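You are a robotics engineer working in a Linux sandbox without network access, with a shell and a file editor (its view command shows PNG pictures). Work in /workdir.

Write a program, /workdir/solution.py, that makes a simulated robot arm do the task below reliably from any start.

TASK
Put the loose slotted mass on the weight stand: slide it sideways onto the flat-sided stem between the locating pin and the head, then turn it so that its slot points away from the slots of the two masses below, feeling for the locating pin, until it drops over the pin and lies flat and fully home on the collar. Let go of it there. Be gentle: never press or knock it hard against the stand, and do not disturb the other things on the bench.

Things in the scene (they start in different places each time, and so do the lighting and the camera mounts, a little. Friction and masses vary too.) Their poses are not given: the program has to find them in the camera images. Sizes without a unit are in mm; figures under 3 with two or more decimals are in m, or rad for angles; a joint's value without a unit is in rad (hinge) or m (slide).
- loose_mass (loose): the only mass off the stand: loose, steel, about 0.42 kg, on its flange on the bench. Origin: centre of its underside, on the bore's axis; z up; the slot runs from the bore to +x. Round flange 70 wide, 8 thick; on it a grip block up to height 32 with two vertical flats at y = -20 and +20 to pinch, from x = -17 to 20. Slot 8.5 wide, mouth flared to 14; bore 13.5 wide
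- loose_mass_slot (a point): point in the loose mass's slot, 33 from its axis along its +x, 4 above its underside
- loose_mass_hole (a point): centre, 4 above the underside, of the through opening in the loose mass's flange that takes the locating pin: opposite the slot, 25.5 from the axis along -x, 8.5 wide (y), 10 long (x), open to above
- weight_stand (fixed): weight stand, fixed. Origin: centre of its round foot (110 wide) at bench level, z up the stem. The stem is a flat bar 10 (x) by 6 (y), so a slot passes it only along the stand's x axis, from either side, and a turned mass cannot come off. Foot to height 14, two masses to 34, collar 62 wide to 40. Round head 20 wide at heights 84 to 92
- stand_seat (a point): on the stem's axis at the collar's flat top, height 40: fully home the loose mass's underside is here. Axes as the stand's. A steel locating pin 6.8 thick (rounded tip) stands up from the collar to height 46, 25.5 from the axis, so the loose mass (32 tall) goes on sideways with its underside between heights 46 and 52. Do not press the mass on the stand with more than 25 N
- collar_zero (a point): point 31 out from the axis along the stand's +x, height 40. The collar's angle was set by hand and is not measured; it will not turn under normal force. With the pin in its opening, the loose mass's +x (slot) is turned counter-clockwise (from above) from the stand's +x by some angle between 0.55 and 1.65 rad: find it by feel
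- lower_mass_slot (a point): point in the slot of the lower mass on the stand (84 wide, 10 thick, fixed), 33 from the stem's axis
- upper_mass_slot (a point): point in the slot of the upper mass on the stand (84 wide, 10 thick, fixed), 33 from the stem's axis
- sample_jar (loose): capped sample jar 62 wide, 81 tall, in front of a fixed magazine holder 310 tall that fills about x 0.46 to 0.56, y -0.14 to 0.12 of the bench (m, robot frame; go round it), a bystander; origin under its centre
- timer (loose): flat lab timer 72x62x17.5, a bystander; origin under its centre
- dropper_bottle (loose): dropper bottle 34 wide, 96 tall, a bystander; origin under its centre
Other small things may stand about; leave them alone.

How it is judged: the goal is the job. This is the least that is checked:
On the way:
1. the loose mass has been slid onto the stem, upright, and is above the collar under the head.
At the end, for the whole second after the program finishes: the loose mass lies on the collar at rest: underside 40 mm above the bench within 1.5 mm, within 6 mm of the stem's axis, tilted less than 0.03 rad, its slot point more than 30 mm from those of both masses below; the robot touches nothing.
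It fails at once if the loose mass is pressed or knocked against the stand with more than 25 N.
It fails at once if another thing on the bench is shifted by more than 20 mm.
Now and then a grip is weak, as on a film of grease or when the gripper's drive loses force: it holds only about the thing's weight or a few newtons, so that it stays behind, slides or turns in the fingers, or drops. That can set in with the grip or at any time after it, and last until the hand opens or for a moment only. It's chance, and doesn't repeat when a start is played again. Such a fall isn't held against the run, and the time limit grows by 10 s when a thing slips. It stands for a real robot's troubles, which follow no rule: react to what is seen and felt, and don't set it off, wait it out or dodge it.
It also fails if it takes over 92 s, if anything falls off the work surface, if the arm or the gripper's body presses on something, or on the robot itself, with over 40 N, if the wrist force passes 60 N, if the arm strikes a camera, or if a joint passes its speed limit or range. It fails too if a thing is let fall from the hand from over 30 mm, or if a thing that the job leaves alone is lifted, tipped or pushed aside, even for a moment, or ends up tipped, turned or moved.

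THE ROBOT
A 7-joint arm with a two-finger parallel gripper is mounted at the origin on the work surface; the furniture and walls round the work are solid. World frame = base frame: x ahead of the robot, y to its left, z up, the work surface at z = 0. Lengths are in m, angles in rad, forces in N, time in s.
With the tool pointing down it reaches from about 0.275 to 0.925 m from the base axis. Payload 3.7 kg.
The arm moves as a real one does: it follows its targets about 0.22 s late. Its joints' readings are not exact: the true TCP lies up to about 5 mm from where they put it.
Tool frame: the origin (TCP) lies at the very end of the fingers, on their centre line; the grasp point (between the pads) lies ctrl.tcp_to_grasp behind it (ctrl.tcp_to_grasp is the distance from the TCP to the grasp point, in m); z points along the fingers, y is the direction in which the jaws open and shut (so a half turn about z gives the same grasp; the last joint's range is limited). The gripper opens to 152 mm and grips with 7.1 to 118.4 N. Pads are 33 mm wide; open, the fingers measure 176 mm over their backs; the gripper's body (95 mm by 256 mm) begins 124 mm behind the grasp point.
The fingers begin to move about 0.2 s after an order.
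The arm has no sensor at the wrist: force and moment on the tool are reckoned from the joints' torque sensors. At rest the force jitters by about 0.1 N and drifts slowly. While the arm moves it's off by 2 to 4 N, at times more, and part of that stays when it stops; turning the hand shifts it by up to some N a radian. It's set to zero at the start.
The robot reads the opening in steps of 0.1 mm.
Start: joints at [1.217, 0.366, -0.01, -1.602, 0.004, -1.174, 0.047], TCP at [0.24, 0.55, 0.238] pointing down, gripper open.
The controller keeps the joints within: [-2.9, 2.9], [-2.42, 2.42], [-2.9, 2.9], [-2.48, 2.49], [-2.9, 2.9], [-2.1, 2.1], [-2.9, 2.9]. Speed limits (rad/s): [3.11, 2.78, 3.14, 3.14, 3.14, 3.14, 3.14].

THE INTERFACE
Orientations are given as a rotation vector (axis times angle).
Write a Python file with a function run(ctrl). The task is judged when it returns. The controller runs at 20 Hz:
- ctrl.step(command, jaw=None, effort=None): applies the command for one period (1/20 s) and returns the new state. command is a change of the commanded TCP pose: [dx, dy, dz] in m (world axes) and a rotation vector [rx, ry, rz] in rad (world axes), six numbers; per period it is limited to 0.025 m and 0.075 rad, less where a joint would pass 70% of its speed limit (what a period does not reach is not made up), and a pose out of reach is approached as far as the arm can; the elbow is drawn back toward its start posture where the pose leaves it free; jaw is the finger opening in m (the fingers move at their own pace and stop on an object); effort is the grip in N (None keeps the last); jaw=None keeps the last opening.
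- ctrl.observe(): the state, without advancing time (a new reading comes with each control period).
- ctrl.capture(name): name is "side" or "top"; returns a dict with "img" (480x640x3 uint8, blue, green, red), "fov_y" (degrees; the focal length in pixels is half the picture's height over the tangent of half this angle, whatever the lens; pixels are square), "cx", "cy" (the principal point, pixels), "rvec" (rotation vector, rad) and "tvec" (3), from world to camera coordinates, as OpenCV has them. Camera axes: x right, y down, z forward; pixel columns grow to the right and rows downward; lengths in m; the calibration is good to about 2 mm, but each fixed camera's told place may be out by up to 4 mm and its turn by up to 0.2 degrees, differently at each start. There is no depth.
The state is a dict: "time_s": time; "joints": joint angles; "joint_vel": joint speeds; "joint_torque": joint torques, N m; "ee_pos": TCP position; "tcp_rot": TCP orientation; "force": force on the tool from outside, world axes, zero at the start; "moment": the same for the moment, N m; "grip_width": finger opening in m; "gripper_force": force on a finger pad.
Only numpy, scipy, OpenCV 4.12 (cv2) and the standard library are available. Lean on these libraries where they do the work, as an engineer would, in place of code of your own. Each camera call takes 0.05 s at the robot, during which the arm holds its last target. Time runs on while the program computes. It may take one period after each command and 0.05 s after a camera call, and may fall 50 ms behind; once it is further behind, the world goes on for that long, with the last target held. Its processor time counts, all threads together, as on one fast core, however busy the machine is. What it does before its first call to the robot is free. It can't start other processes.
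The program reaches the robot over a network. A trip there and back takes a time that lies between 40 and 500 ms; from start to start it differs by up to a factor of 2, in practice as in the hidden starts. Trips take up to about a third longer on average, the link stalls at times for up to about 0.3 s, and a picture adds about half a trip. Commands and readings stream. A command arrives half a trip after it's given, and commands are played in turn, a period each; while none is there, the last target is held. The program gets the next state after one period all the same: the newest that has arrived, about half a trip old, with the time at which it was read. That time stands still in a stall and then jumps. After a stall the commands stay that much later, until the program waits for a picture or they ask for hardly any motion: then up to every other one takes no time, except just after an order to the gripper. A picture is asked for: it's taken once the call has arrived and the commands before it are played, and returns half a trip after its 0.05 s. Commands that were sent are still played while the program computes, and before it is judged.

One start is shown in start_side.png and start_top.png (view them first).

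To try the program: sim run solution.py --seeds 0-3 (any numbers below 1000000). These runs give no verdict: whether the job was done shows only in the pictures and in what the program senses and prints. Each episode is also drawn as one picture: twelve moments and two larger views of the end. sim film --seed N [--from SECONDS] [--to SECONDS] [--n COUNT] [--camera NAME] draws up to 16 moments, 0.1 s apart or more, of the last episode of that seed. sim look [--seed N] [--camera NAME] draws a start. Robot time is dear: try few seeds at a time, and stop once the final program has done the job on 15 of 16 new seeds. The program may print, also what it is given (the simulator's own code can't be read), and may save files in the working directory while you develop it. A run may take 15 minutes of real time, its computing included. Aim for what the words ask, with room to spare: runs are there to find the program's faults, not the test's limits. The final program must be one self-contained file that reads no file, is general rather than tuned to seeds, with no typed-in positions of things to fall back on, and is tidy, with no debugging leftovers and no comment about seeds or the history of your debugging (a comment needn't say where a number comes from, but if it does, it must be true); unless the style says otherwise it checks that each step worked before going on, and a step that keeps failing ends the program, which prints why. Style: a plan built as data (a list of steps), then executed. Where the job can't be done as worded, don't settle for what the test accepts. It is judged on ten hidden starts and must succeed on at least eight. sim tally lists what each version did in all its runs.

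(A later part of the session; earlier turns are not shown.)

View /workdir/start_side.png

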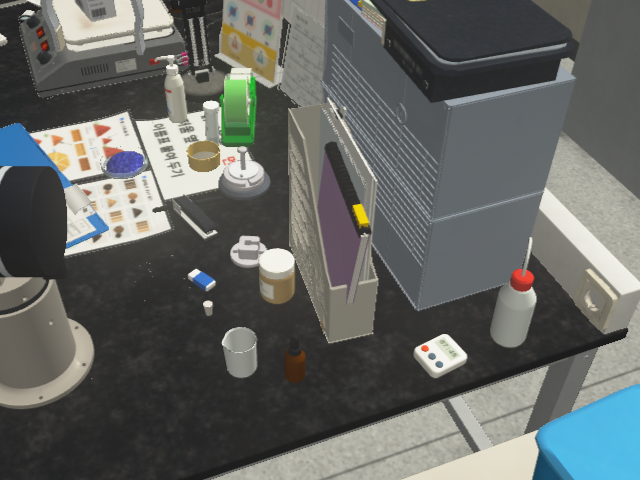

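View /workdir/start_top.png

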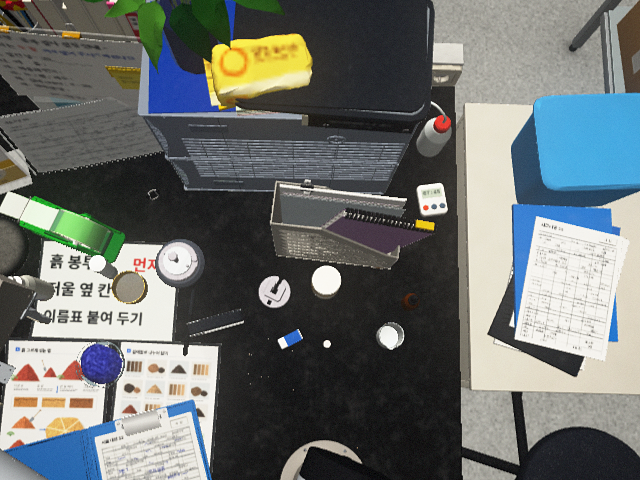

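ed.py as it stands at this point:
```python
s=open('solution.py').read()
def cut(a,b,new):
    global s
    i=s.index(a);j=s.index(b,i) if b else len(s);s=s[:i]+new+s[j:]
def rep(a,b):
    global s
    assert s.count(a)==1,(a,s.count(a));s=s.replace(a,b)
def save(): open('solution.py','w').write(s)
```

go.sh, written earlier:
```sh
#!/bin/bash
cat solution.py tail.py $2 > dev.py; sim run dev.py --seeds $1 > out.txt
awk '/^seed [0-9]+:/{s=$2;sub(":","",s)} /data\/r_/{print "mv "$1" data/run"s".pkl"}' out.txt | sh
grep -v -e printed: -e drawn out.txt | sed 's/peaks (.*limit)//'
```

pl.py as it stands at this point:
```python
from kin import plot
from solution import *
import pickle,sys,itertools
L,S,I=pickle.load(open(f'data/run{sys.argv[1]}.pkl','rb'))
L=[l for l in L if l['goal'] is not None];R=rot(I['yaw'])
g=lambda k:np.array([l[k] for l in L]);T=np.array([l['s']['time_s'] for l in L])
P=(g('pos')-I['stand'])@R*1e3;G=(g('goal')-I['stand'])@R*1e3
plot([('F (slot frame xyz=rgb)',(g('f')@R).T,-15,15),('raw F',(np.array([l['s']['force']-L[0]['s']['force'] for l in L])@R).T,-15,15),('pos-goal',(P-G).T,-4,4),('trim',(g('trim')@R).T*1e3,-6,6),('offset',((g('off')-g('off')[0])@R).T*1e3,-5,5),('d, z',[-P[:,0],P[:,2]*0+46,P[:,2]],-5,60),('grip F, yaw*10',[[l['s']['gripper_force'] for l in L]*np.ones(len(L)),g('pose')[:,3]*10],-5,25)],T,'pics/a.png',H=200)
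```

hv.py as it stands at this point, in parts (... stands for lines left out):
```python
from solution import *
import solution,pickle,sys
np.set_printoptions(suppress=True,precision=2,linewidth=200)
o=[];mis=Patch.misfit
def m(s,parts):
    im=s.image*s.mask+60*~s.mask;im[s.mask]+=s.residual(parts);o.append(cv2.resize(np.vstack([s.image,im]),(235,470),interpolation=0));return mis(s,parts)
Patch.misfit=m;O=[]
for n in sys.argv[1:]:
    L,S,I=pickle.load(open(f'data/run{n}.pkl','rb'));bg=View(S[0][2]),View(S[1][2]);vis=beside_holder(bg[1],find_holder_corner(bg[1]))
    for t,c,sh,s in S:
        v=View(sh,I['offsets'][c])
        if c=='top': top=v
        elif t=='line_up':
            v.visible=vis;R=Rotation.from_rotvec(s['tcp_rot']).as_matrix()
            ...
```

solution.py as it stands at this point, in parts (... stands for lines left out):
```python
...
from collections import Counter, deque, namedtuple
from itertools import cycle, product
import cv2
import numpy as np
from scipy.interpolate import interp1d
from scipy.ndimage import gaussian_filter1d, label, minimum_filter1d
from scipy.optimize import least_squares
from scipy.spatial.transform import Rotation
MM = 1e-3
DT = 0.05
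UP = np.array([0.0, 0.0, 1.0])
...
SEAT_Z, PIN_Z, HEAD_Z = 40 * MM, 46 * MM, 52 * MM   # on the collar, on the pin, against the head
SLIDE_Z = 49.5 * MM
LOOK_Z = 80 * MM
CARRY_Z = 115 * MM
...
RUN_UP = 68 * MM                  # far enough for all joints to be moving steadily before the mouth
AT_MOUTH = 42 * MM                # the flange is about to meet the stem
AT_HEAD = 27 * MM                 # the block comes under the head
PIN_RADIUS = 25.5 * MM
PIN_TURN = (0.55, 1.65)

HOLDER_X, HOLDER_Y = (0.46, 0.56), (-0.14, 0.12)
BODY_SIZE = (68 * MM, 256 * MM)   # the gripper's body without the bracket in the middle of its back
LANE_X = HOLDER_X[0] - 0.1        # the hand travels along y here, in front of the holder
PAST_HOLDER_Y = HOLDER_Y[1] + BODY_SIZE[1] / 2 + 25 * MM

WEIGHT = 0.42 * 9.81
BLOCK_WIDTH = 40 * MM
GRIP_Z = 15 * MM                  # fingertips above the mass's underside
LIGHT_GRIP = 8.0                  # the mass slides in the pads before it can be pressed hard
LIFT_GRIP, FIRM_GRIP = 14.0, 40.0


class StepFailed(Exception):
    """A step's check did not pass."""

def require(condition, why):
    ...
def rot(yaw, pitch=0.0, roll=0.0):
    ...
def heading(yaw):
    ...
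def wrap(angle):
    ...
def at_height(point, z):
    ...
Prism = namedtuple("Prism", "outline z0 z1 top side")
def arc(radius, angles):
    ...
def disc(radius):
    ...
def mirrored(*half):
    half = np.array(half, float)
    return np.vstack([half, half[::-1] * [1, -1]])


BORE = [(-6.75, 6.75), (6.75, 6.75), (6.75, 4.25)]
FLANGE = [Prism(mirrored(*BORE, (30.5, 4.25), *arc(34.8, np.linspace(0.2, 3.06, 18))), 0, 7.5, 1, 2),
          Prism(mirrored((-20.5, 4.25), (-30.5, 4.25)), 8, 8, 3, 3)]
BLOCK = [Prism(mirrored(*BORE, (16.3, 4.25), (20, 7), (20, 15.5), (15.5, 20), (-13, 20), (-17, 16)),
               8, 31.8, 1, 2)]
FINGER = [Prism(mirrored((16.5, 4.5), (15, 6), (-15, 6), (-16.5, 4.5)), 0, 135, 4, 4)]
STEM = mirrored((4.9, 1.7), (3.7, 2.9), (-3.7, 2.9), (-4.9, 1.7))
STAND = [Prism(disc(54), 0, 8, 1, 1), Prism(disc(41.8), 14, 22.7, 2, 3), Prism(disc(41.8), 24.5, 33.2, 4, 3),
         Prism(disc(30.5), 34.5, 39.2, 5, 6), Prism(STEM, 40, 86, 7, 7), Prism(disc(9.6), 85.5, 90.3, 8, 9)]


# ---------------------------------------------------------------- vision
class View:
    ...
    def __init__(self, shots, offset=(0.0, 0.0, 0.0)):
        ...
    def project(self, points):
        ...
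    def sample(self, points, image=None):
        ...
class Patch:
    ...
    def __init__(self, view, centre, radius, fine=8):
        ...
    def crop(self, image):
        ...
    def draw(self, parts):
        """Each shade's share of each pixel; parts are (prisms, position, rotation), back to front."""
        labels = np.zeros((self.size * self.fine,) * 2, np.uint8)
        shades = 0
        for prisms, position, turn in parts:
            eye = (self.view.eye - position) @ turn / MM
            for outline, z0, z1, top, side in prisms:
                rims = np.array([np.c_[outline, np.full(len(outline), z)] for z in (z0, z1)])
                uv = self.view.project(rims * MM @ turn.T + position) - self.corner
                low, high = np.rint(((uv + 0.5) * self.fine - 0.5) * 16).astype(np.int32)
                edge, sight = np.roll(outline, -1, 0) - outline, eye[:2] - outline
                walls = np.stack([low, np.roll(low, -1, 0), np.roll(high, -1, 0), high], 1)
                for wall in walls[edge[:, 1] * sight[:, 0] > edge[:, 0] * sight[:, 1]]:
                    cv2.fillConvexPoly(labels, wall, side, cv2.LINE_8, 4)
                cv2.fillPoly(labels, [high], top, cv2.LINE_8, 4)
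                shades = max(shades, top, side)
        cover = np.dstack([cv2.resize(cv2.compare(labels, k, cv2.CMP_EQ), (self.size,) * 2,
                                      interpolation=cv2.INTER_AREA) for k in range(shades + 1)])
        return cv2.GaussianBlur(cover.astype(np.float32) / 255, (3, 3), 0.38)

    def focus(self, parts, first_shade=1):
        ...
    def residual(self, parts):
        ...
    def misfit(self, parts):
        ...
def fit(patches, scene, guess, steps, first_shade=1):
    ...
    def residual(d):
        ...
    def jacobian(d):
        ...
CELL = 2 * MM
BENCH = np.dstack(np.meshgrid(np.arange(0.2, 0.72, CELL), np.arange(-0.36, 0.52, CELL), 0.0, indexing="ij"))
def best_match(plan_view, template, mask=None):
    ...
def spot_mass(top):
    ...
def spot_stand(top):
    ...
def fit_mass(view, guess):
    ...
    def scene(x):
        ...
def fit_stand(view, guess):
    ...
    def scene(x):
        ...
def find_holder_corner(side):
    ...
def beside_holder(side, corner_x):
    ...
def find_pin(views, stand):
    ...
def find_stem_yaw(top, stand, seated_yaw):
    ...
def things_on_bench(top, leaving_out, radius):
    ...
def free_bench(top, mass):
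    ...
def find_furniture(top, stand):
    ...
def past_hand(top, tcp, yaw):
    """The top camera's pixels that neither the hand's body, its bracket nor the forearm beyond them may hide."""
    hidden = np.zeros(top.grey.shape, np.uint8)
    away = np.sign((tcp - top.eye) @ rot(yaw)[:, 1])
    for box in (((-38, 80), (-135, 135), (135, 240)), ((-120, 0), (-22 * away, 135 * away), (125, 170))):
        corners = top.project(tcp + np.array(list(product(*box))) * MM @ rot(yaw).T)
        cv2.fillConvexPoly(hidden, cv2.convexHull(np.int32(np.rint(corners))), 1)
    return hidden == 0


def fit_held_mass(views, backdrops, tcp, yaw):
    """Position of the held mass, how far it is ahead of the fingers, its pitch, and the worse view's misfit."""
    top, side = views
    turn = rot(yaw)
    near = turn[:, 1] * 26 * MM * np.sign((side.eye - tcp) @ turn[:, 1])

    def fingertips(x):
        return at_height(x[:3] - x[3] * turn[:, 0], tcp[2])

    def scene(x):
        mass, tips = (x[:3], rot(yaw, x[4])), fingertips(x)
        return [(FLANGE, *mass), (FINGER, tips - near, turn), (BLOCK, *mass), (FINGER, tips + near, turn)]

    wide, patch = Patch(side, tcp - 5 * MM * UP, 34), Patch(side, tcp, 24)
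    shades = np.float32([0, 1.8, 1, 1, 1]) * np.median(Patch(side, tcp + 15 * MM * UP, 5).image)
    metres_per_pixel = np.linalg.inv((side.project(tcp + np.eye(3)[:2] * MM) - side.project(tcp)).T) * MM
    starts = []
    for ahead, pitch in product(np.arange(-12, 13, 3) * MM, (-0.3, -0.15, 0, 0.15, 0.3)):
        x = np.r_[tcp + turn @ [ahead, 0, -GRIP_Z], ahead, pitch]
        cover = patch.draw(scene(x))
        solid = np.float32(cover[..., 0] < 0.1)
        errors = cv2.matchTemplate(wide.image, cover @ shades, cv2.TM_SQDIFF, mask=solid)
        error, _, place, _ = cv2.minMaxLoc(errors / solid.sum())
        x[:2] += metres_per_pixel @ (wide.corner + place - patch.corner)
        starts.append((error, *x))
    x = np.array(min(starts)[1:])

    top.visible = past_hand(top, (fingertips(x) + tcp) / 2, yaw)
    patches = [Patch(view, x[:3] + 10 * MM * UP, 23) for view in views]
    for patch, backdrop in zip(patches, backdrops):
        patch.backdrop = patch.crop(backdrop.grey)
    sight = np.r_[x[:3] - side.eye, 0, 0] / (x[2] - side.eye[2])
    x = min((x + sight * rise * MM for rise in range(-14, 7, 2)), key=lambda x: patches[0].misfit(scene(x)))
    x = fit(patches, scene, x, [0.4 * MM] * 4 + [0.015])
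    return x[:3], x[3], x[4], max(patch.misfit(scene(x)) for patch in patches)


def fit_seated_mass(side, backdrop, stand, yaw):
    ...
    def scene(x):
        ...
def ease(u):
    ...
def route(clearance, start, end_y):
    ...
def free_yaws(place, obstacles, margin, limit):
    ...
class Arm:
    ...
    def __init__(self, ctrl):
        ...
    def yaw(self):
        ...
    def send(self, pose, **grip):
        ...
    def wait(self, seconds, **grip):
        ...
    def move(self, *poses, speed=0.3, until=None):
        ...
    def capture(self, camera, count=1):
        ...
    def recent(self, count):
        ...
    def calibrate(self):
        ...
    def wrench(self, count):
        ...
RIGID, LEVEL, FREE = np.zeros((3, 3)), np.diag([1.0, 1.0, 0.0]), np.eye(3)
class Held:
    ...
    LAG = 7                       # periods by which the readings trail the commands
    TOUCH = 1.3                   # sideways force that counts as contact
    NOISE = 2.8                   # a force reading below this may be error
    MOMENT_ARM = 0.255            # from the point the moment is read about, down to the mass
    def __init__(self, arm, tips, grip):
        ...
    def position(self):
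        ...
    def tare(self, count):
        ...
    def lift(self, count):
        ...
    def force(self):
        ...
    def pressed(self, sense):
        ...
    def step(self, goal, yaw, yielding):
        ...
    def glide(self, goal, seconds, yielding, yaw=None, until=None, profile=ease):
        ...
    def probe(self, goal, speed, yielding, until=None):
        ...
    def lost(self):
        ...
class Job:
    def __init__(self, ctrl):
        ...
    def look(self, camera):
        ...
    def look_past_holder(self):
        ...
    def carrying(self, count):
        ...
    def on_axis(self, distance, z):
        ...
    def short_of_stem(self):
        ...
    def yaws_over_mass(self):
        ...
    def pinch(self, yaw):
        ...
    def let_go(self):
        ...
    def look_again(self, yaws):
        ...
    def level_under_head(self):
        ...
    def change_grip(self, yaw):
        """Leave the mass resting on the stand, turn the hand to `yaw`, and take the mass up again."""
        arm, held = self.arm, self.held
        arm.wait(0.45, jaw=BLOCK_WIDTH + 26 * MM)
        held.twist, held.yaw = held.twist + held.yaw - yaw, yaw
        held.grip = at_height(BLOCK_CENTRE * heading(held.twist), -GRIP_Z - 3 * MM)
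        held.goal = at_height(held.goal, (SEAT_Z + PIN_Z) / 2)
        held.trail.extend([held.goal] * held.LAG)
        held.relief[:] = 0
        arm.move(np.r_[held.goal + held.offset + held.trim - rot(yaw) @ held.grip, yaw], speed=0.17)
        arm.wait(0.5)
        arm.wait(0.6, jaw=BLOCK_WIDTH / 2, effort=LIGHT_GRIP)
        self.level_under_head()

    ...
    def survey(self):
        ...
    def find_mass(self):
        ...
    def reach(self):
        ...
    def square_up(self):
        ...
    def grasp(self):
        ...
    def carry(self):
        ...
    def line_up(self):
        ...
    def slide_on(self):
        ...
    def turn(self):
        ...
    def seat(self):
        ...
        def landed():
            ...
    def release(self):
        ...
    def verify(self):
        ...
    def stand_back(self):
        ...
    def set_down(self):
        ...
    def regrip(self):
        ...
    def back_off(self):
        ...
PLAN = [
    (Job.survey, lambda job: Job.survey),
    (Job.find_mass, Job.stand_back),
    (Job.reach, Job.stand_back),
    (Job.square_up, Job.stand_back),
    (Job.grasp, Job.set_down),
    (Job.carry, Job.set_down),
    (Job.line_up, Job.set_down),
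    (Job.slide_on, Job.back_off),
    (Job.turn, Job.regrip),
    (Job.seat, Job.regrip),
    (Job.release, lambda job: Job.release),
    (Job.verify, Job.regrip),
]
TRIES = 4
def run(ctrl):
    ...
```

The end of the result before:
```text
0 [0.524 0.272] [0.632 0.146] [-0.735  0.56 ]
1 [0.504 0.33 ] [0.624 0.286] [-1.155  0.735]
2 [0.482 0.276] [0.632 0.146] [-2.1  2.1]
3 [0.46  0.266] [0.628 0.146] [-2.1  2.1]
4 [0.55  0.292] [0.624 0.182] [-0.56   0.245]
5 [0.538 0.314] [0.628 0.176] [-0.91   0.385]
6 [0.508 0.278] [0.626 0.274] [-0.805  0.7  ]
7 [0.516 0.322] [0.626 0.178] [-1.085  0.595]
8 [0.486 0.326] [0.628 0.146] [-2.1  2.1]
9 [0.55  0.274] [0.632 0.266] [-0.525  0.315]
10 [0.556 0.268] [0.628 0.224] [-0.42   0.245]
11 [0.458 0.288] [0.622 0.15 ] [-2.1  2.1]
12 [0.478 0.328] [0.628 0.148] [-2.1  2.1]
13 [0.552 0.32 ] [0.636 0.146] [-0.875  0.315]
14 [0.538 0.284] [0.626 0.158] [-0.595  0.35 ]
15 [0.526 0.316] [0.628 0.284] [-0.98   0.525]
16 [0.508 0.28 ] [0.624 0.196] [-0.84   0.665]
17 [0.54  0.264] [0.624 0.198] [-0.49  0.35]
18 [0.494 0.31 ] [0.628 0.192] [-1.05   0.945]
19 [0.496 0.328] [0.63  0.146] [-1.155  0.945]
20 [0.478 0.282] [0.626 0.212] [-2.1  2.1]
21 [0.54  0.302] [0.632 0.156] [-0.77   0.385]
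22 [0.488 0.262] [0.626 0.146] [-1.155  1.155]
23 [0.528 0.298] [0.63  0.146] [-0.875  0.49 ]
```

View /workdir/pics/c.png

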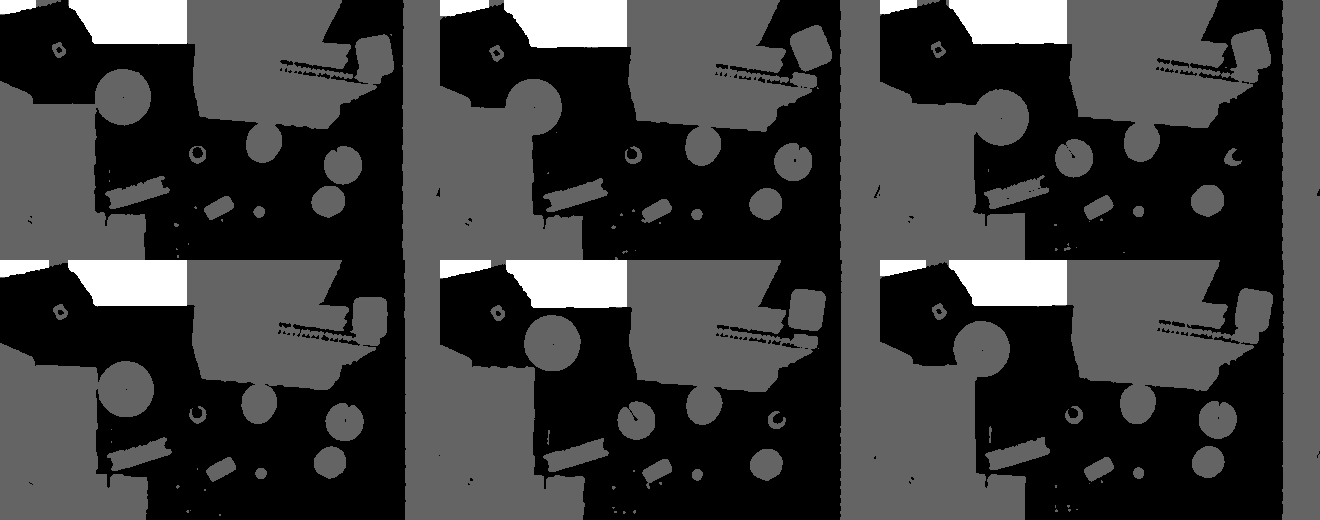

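```bash
cd /workdir; python3 - <<'E'
from ed import *
rep("at_height(BLOCK_CENTRE *","at_height(-BLOCK_CENTRE *")
rep("BLOCK_WIDTH = 40 * MM\n","BLOCK_WIDTH = 40 * MM\nBLOCK_CENTRE = 1.5 * MM           # along the slot, from the mass's axis\n")
save()
E
./go.sh 0,1,4,5; python3 hv.py 0 1 4 5; python3 pl.py 4
```

View /workdir/pics/b.png

View /workdir/pics/a.png

```text
seed 0: ran (58.72 s, 1.95 s of it while the program computed)
  : {'wrist_N': 21.5, 'joint_speed': 0.41}
      held: mass-tcp [ -1.43   6.5  -15.29] ahead -5.8 pitch 0.006 misfit 0.11
      seated z 40.0 misfit 0.09
    The mass is seated on the collar.
    data/r_217716.pkl stand [520.68 271.92] yaw -0.21 seat 1.22 swing [-0.7   0.56] wall 0.628 pivot [ 14.4  -46.29 166.2 ]
    reach 6.5; grasp 11.9; carry 16.4; line_up 19.8; slide_on 30.6 Fxy 7.0 Fz -1.4..2.3 end [-0.27 -0.12 49.51] doff [0.25 1.16 0.  ]
    turn 35.9 Fxy 3.5 Fz -1.9..0.9 end [-0.04  0.33 46.69] doff [0. 0. 0.]
    change_grip 44.0 Fxy 4.7 Fz -6.6..6.4 end [-0.28  0.09 52.08] doff [0.13 0.89 0.  ]
    turn 48.5 Fxy 11.3 Fz -5.9..4.6 end [-0.01 -0.14 49.52] doff [-0.27 -0.21  0.  ]
    seat 54.0 Fxy 4.9 Fz -2.5..4.9 end [ 0.57  0.2  39.76] doff [-0.46 -0.03  0.  ]
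    release 57.0 Fxy 4.7 Fz 0.3..7.6 end [  0.56   7.55 138.94] doff [0. 0. 0.]
seed 1: ran (71.35 s, 2.27 s of it while the program computed)
  : {'wrist_N': 24.6, 'joint_speed': 0.4}
      held: mass-tcp [ -4.61  -0.92 -14.31] ahead -6.4 pitch 0.048 misfit 0.22
    turn failed at 39.3 s: the hand no longer carries the mass
      seated z 39.4 misfit 0.11
    The mass is seated on the collar.
    data/r_985894.pkl stand [506.28 326.08] yaw 0.42 seat 1.32 swing [-1.16  0.74] wall 0.626 pivot [56.62 18.   30.38]
    reach 6.4; square_up 13.0; grasp 19.1; carry 24.5; line_up 28.0; slide_on 37.9 Fxy 5.0 Fz -0.1..0.8 end [-1.21 -0.46 49.39] doff [ 0.06 -0.82  0.  ]
    turn 39.3 Fxy 9.2 Fz 0.8..6.8 end [ 0.49  0.24 49.05] doff [-1.63 -0.66  0.  ]
    change_grip 46.5 Fxy 8.1 Fz -8.7..10.2 end [-0.24  0.63 52.26] doff [ 2.2  -0.17  0.  ]
    turn 50.6 Fxy 7.5 Fz -5.6..5.6 end [-2.18 -1.08 46.06] doff [-0.03 -0.01  0.  ]
    change_grip 58.1 Fxy 3.7 Fz -8.8..7.5 end [-0.67  0.26 51.78] doff [0.09 0.49 0.  ]
    turn 61.4 Fxy 5.6 Fz -0.2..1.3 end [ 0.37  0.15 49.6 ] doff [-0.   -0.12  0.  ]
    seat 66.6 Fxy 4.3 Fz -0.2..3.7 end [ 0.08  0.03 39.82] doff [0. 0. 0.]
    release 69.6 Fxy 2.2 Fz 0.1..7.6 end [  1.11   7.83 140.64] doff [0. 0. 0.]
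seed 4: ran (58.66 s, 2.24 s of it while the program computed)
  : {'wrist_N': 21.38, 'joint_speed': 0.27}
      held: mass-tcp [ -1.58   3.65 -15.78] ahead -2.5 pitch 0.010 misfit 0.12
      seated z 39.0 misfit 0.14
    The mass is seated on the collar.
    data/r_780122.pkl stand [551.41 289.82] yaw -0.16 seat 0.77 swing [-0.52  0.25] wall 0.624 pivot [-44.43  28.67 149.2 ]
    reach 5.3; square_up 12.0; grasp 18.6; carry 21.3; line_up 24.6; slide_on 34.7 Fxy 1.8 Fz -2.8..0.1 end [-1.07  0.19 49.51] doff [0.04 0.27 0.  ]
    turn 38.9 Fxy 5.7 Fz -2.7..1.3 end [-0.06  0.61 46.68] doff [0. 0. 0.]
    change_grip 47.0 Fxy 7.6 Fz -7.7..5.5 end [ 2.36  1.69 52.89] doff [-0.15 -0.06  0.  ]
    turn 50.5 Fxy 8.1 Fz -3.6..0.1 end [-0.16 -0.07 49.57] doff [0. 0. 0.]
    seat 54.1 Fxy 5.9 Fz -2.5..3.5 end [ 0.37  0.03 41.83] doff [0.01 0.01 0.  ]
    release 57.0 Fxy 1.8 Fz 0.6..8.1 end [  0.96   6.93 135.75] doff [0. 0. 0.]
seed 5: stopped at 112.01 s: out of time (112.01 s, 1.99 s of it while the program computed)
  : {'wrist_N': 21.55, 'joint_speed': 0.38}
      held: mass-tcp [ -0.79   7.14 -14.02] ahead -3.7 pitch 0.005 misfit 0.17
    turn failed at 44.6 s: the mass does not come up to the head
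    seat failed at 68.4 s: the mass does not come up to the head
    seat failed at 107.8 s: the mass does not come up to the head
    data/r_371170.pkl stand [538.44 316.18] yaw -0.03 seat 0.95 swing [-0.91  0.39] wall 0.628 pivot [ -59.57 -142.62  289.85]
    reach 6.0; grasp 11.1; carry 15.9; line_up 19.4; slide_on 29.7 Fxy 6.2 Fz -1.2..0.8 end [-0.78 -0.26 49.52] doff [0.04 1.28 0.  ]
    turn 33.6 Fxy 4.2 Fz -1.6..0.8 end [-1.07 -0.35 45.97] doff [0.07 0.06 0.  ]
    change_grip 52.9 Fxy 15.6 Fz -6.6..22.8 end [ 0.67 -0.47 52.  ] doff [-0.95  1.18  0.  ]
    turn 56.6 Fxy 6.5 Fz -4.8..2.7 end [-0.14 -0.24 49.53] doff [ 0.14 -0.02  0.  ]
    seat 68.4 Fxy 10.1 Fz -6.4..10.3 end [ 0.15  0.37 61.14] doff [ 1.42 -1.05  3.25]
    change_grip 75.9 Fxy 8.1 Fz -5.6..6.6 end [ 0.34 -0.98 52.  ] doff [-0.17  0.19  0.  ]
    turn 77.5 Fxy 3.3 Fz -0.7..1.1 end [ 0.43  0.24 49.63] doff [0.47 0.44 0.  ]
    seat 107.8 Fxy 9.2 Fz -6.1..11.9 end [-0.06 -0.06 60.09] doff [ 0.97 -0.68  2.24]
    change_grip 112.0 Fxy 5.6 Fz 3.5..13.8 end [-0.09 -0.79 43.  ] doff [-0.07  0.9   0.  ]
4 run
0 line_up [ -1.43   6.5  -15.29] -5.808036839397392 [0.01 0.11]
1 line_up [ -4.61  -0.92 -14.31] -6.398790305370924 [0.05 0.22]
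4 line_up [ -1.58   3.65 -15.78] -2.5136263095589917 [0.01 0.12]
5 line_up [ -0.79   7.14 -14.02] -3.7187577400896843 [0.01 0.17]
```

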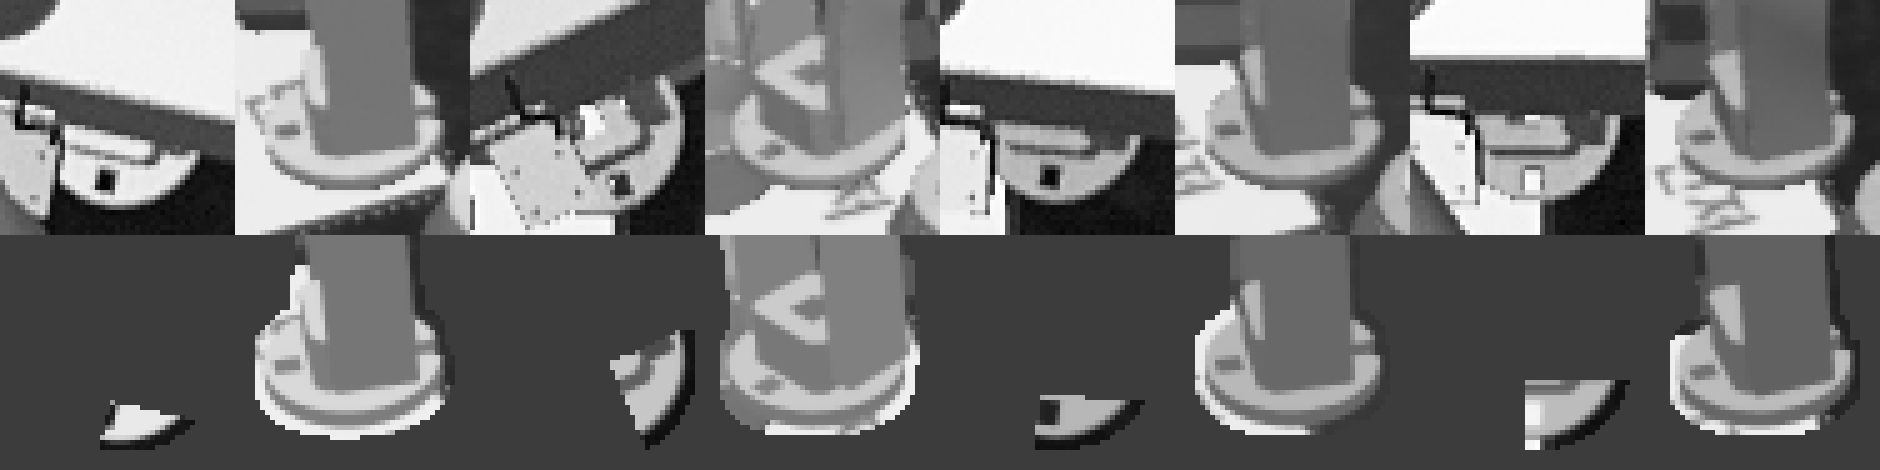

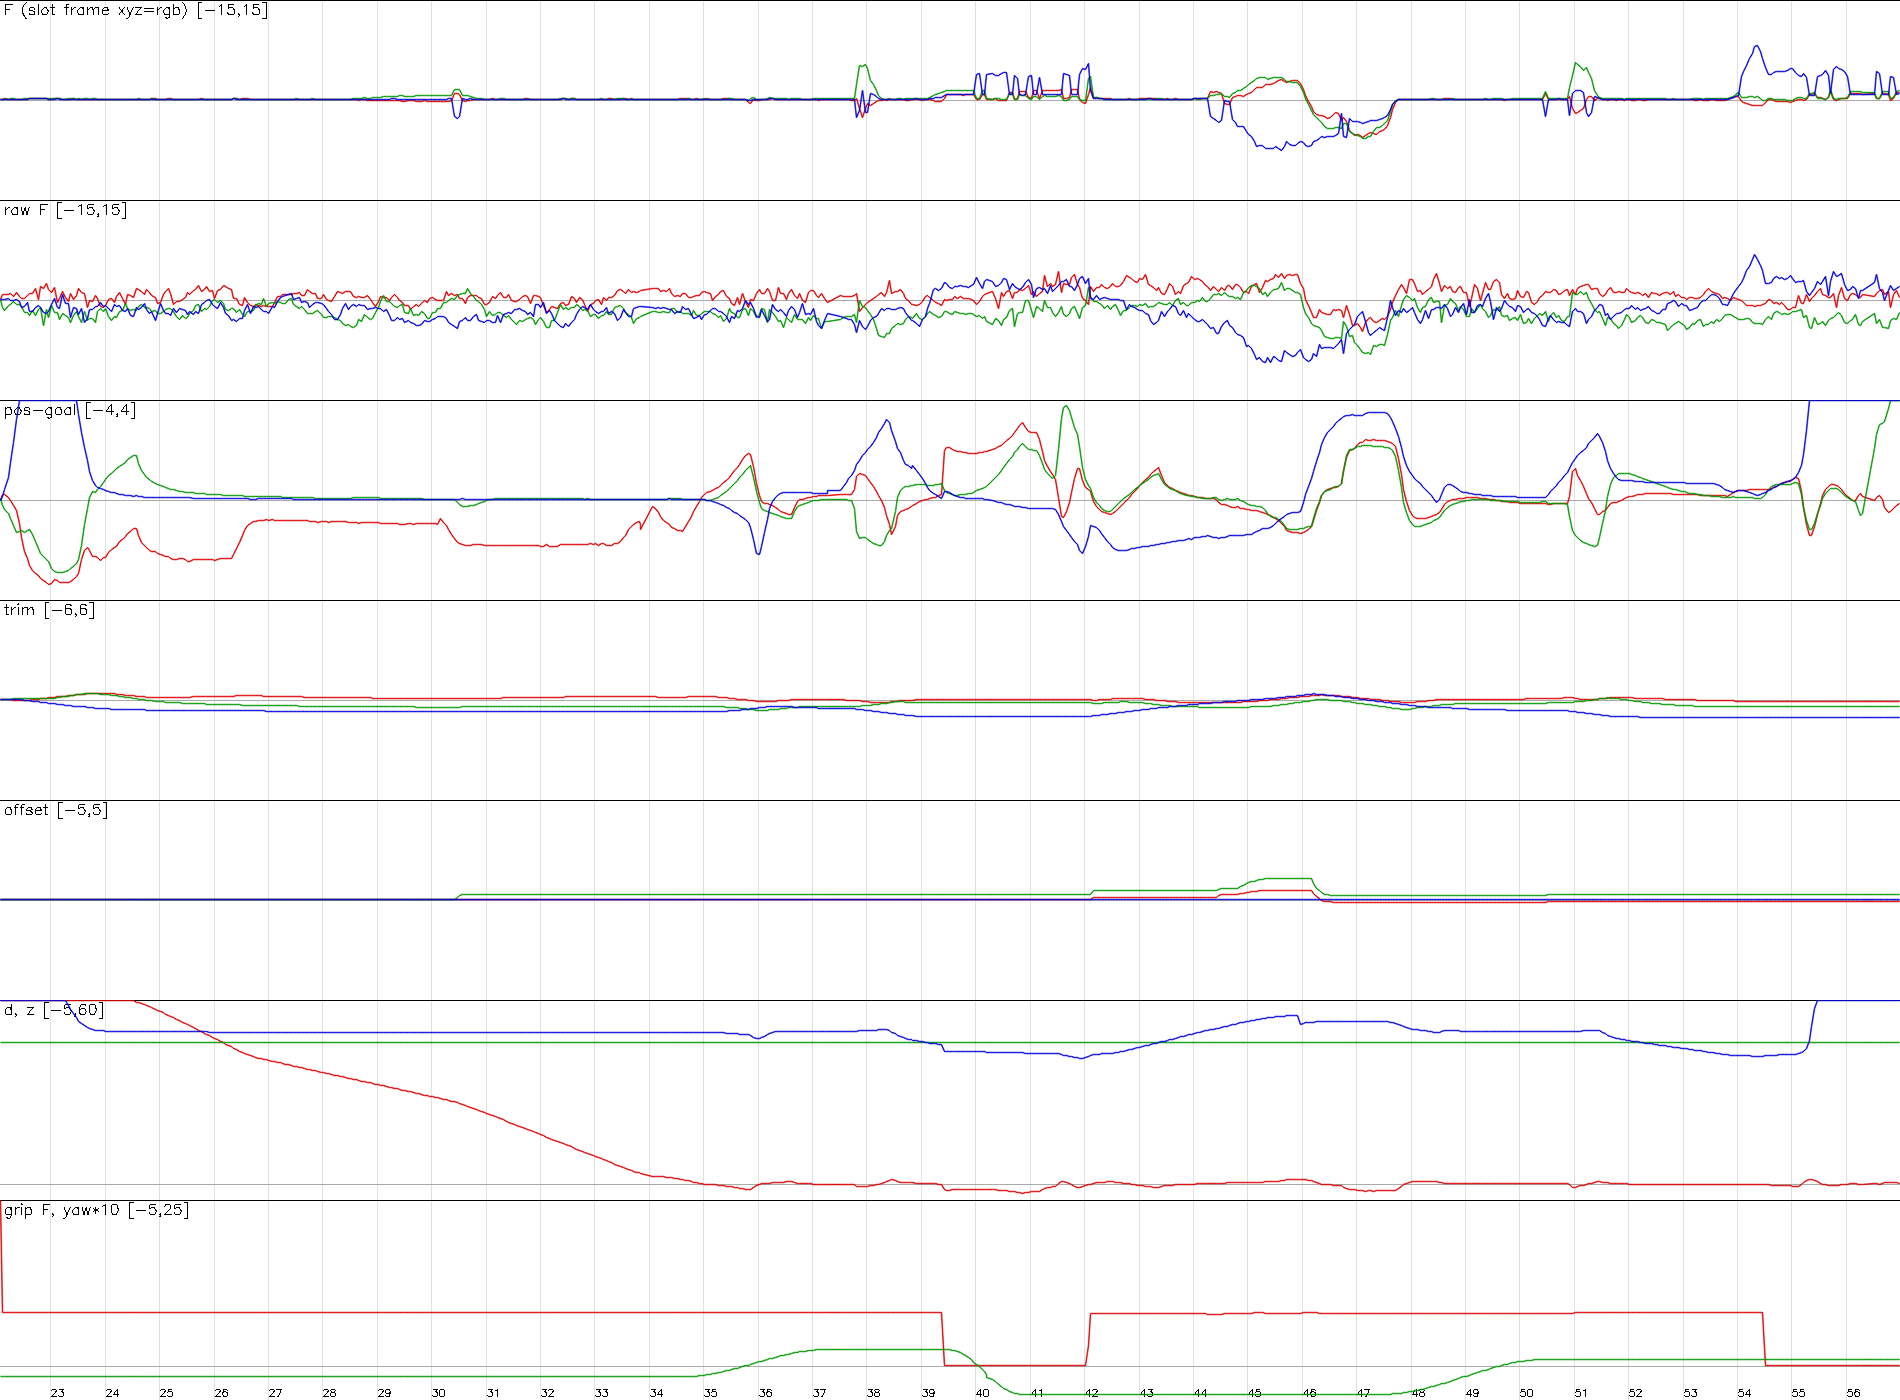

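```bash
cd /workdir; sed -i "s/,g('pose')\[:,3\]\*10\],-5,25)/,g('pose')[:,3]*10,np.array([l['s']['grip_width']*1e3-40 for l in L])],-10,20)/; s/P\[:,2\]\],-5,60)/P[:,2]],35,60)/" pl.py; python3 pl.py 1; cp pics/a.png pics/c.png; python3 pl.py 5; sim film --seed 5 --from 33 --to 108 --n 16 --camera side
```

View /workdir/pics/a.png

View /workdir/pics/c.png

```text
picture: /workdir/pics/part_0_5.png
```

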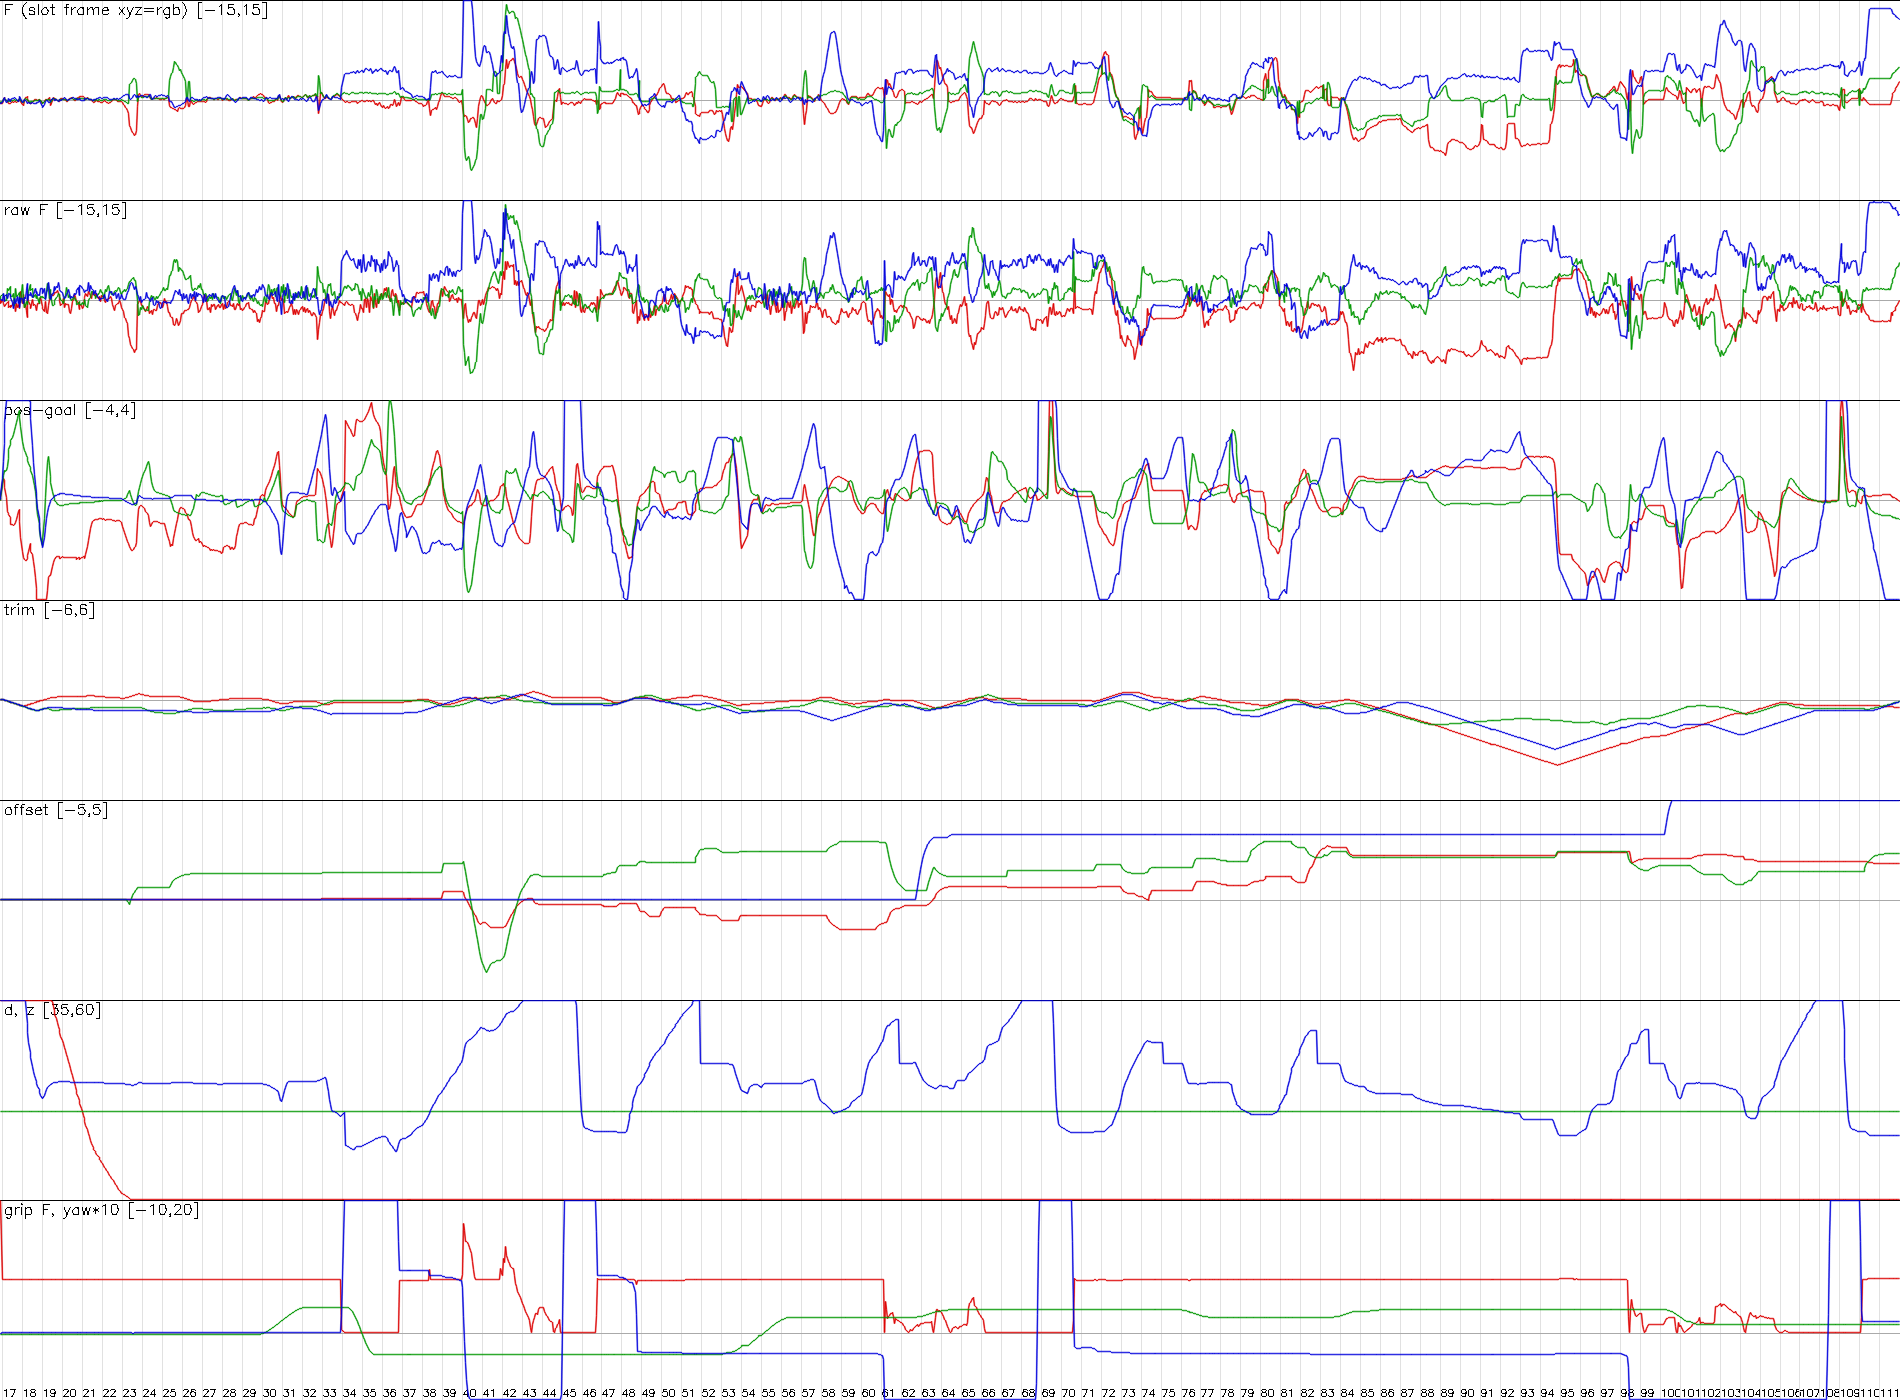

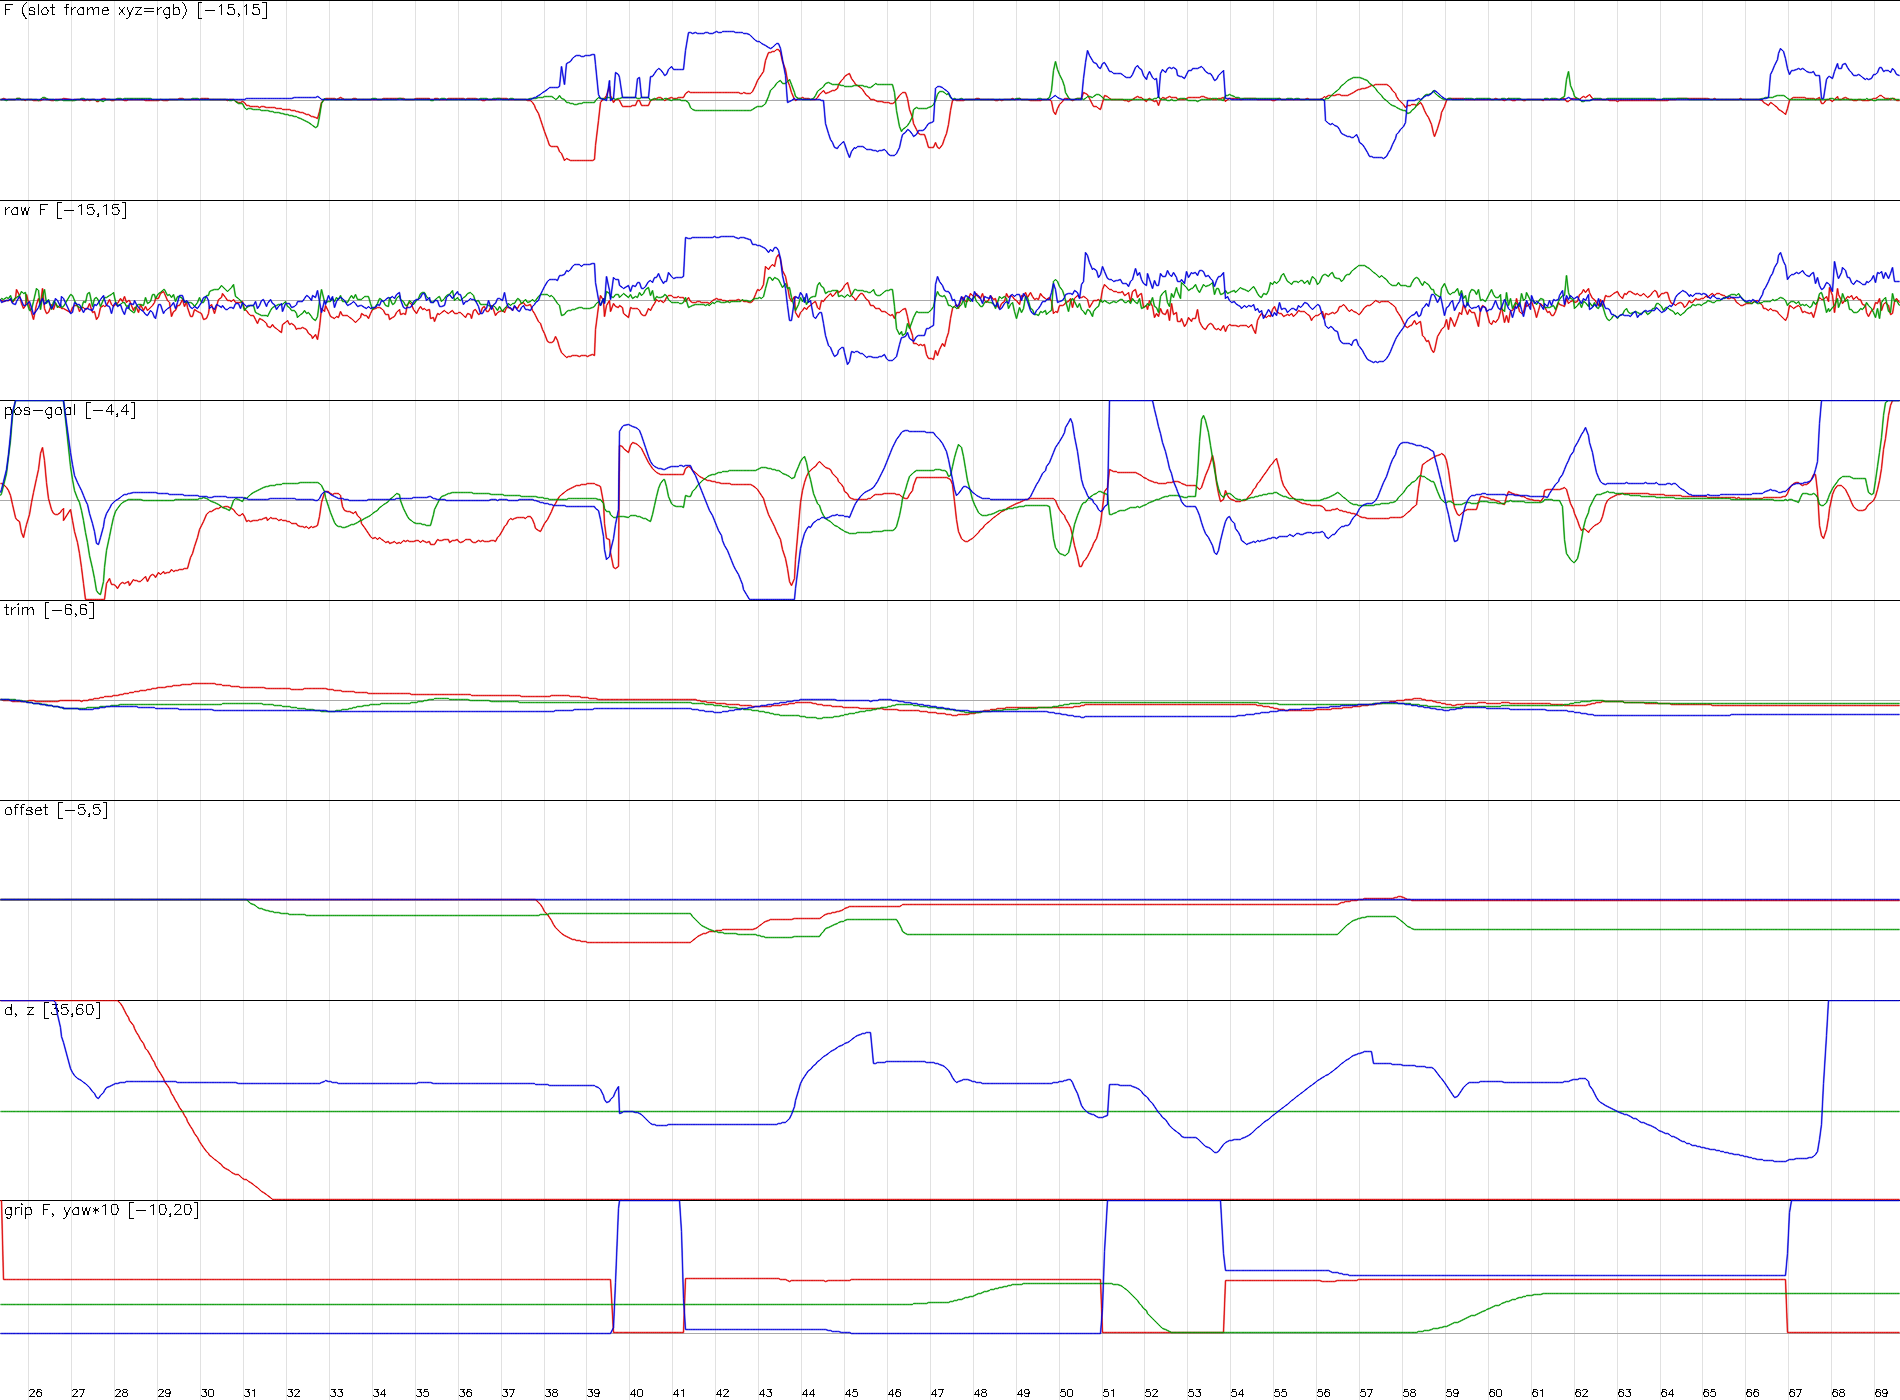

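```bash
cd /workdir; python3 - <<'E'
from ed import *
rep("(((-38, 80), (-135, 135), (135, 240)), ((-120, 0), (-22 * away, 135 * away), (125, 170)))","(((-34, 80), (-135, 135), (137, 240)), ((-120, 0), (-18 * away, 135 * away), (135, 170)))")
rep("(fingertips(x) + tcp) / 2","fingertips(x)")
save()
E
python3 hv.py 0 1 4 5; python3 - <<'E'
from ed import *
rep('''                for wall in walls[edge[:, 1] * sight[:, 0] > edge[:, 0] * sight[:, 1]]:
                    cv2.fillConvexPoly(labels, wall, side, cv2.LINE_8, 4)
''','''                facing = edge[:, 1] * sight[:, 0] > edge[:, 0] * sight[:, 1]
                for wall, shade in zip(walls[facing], np.resize(side, len(walls))[facing]):
                    cv2.fillConvexPoly(labels, wall, int(shade), cv2.LINE_8, 4)
''')
rep("max(shades, top, side)","max(shades, top, np.max(side))")
rep("0, 135, 4, 4)]","0, 135, 4, (4, 4, 5, 5, 5, 4, 4, 5))]")
rep("np.float32([0, 1.8, 1, 1, 1])","np.float32([0, 1.8, 1, 1, 1, 1])")
save()
E
python3 hv.py 0 1 4 5; sed 's/x = fit(patches, scene, x,/x = fit(patches[1:], scene, x,/' solution.py > sol2.py; sed 's/solution/sol2/g; s/b.png/c.png/' hv.py > hv2.py; python3 hv2.py 0 1 4 5; sed -i 's/np.vstack(\[s.image,im\]),(235,470)/np.vstack([s.image,im,128+2*(im-s.image)*s.mask]),(235,705)/' hv.py; python3 hv.py 0 1 4 5 >/dev/null; python3 -c "
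import pickle
for n in (0,1,4,5):
  L,S,I=pickle.load(open(f'data/run{n}.pkl','rb'))
  print([(c,round(s['time_s'],2),(s['ee_pos']*1e3).round(1)) for t,c,sh,s in S if t=='line_up'], ([l for l in L if l['tag']=='line_up'][0]['s']['ee_pos']*1e3).round(1))"
```

View /workdir/pics/b.png

```text
0 line_up [ -1.75   5.92 -14.78] -5.953849115383849 [0.01 0.11]
1 line_up [ -5.33  -0.81 -14.22] -7.179552243928562 [0.05 0.24]
4 line_up [ -1.61   3.13 -15.5 ] -2.371285916209185 [0.01 0.13]
5 line_up [ -0.62   7.01 -13.97] -3.6863440752997714 [0.   0.19]
0 line_up [ -1.76   5.94 -14.82] -5.9534798792392465 [0.01 0.11]
1 line_up [ -5.28  -0.95 -14.13] -7.184322001566685 [0.05 0.22]
4 line_up [ -1.59   3.12 -15.53] -2.3372072163343933 [0.01 0.13]
5 line_up [ -0.6    6.94 -13.94] -3.670265768776424 [0.   0.19]
0 line_up [ -1.01   7.03 -15.8 ] -5.513985560875194 [0.   0.13]
1 line_up [ -2.15   3.49 -17.21] -5.113916758168172 [0.01 0.37]
4 line_up [ -1.35   4.57 -16.5 ] -2.5528681127464 [0.01 0.14]
5 line_up [ -0.67   7.46 -14.12] -3.690241822333096 [-0.    0.12]
[('top', 16.64, array([444.4, 273. ,  95.4])), ('side', 16.86, array([444.2, 272.9,  95.3]))] [444.2 272.9  95.3]
[('top', 24.69, array([428.5, 324.7,  94.4])), ('side', 24.92, array([430.2, 326.2,  95.4]))] [430.7 326.6  95.7]
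[('top', 21.52, array([475.5, 290.5,  95.8])), ('side', 21.7, array([475.2, 290.8,  95.6]))] [475.2 290.8  95.5]
[('top', 16.12, array([461.6, 315.9,  95.1])), ('side', 16.32, array([461.3, 315.6,  94.9]))] [461.3 315.5  94.9]
```

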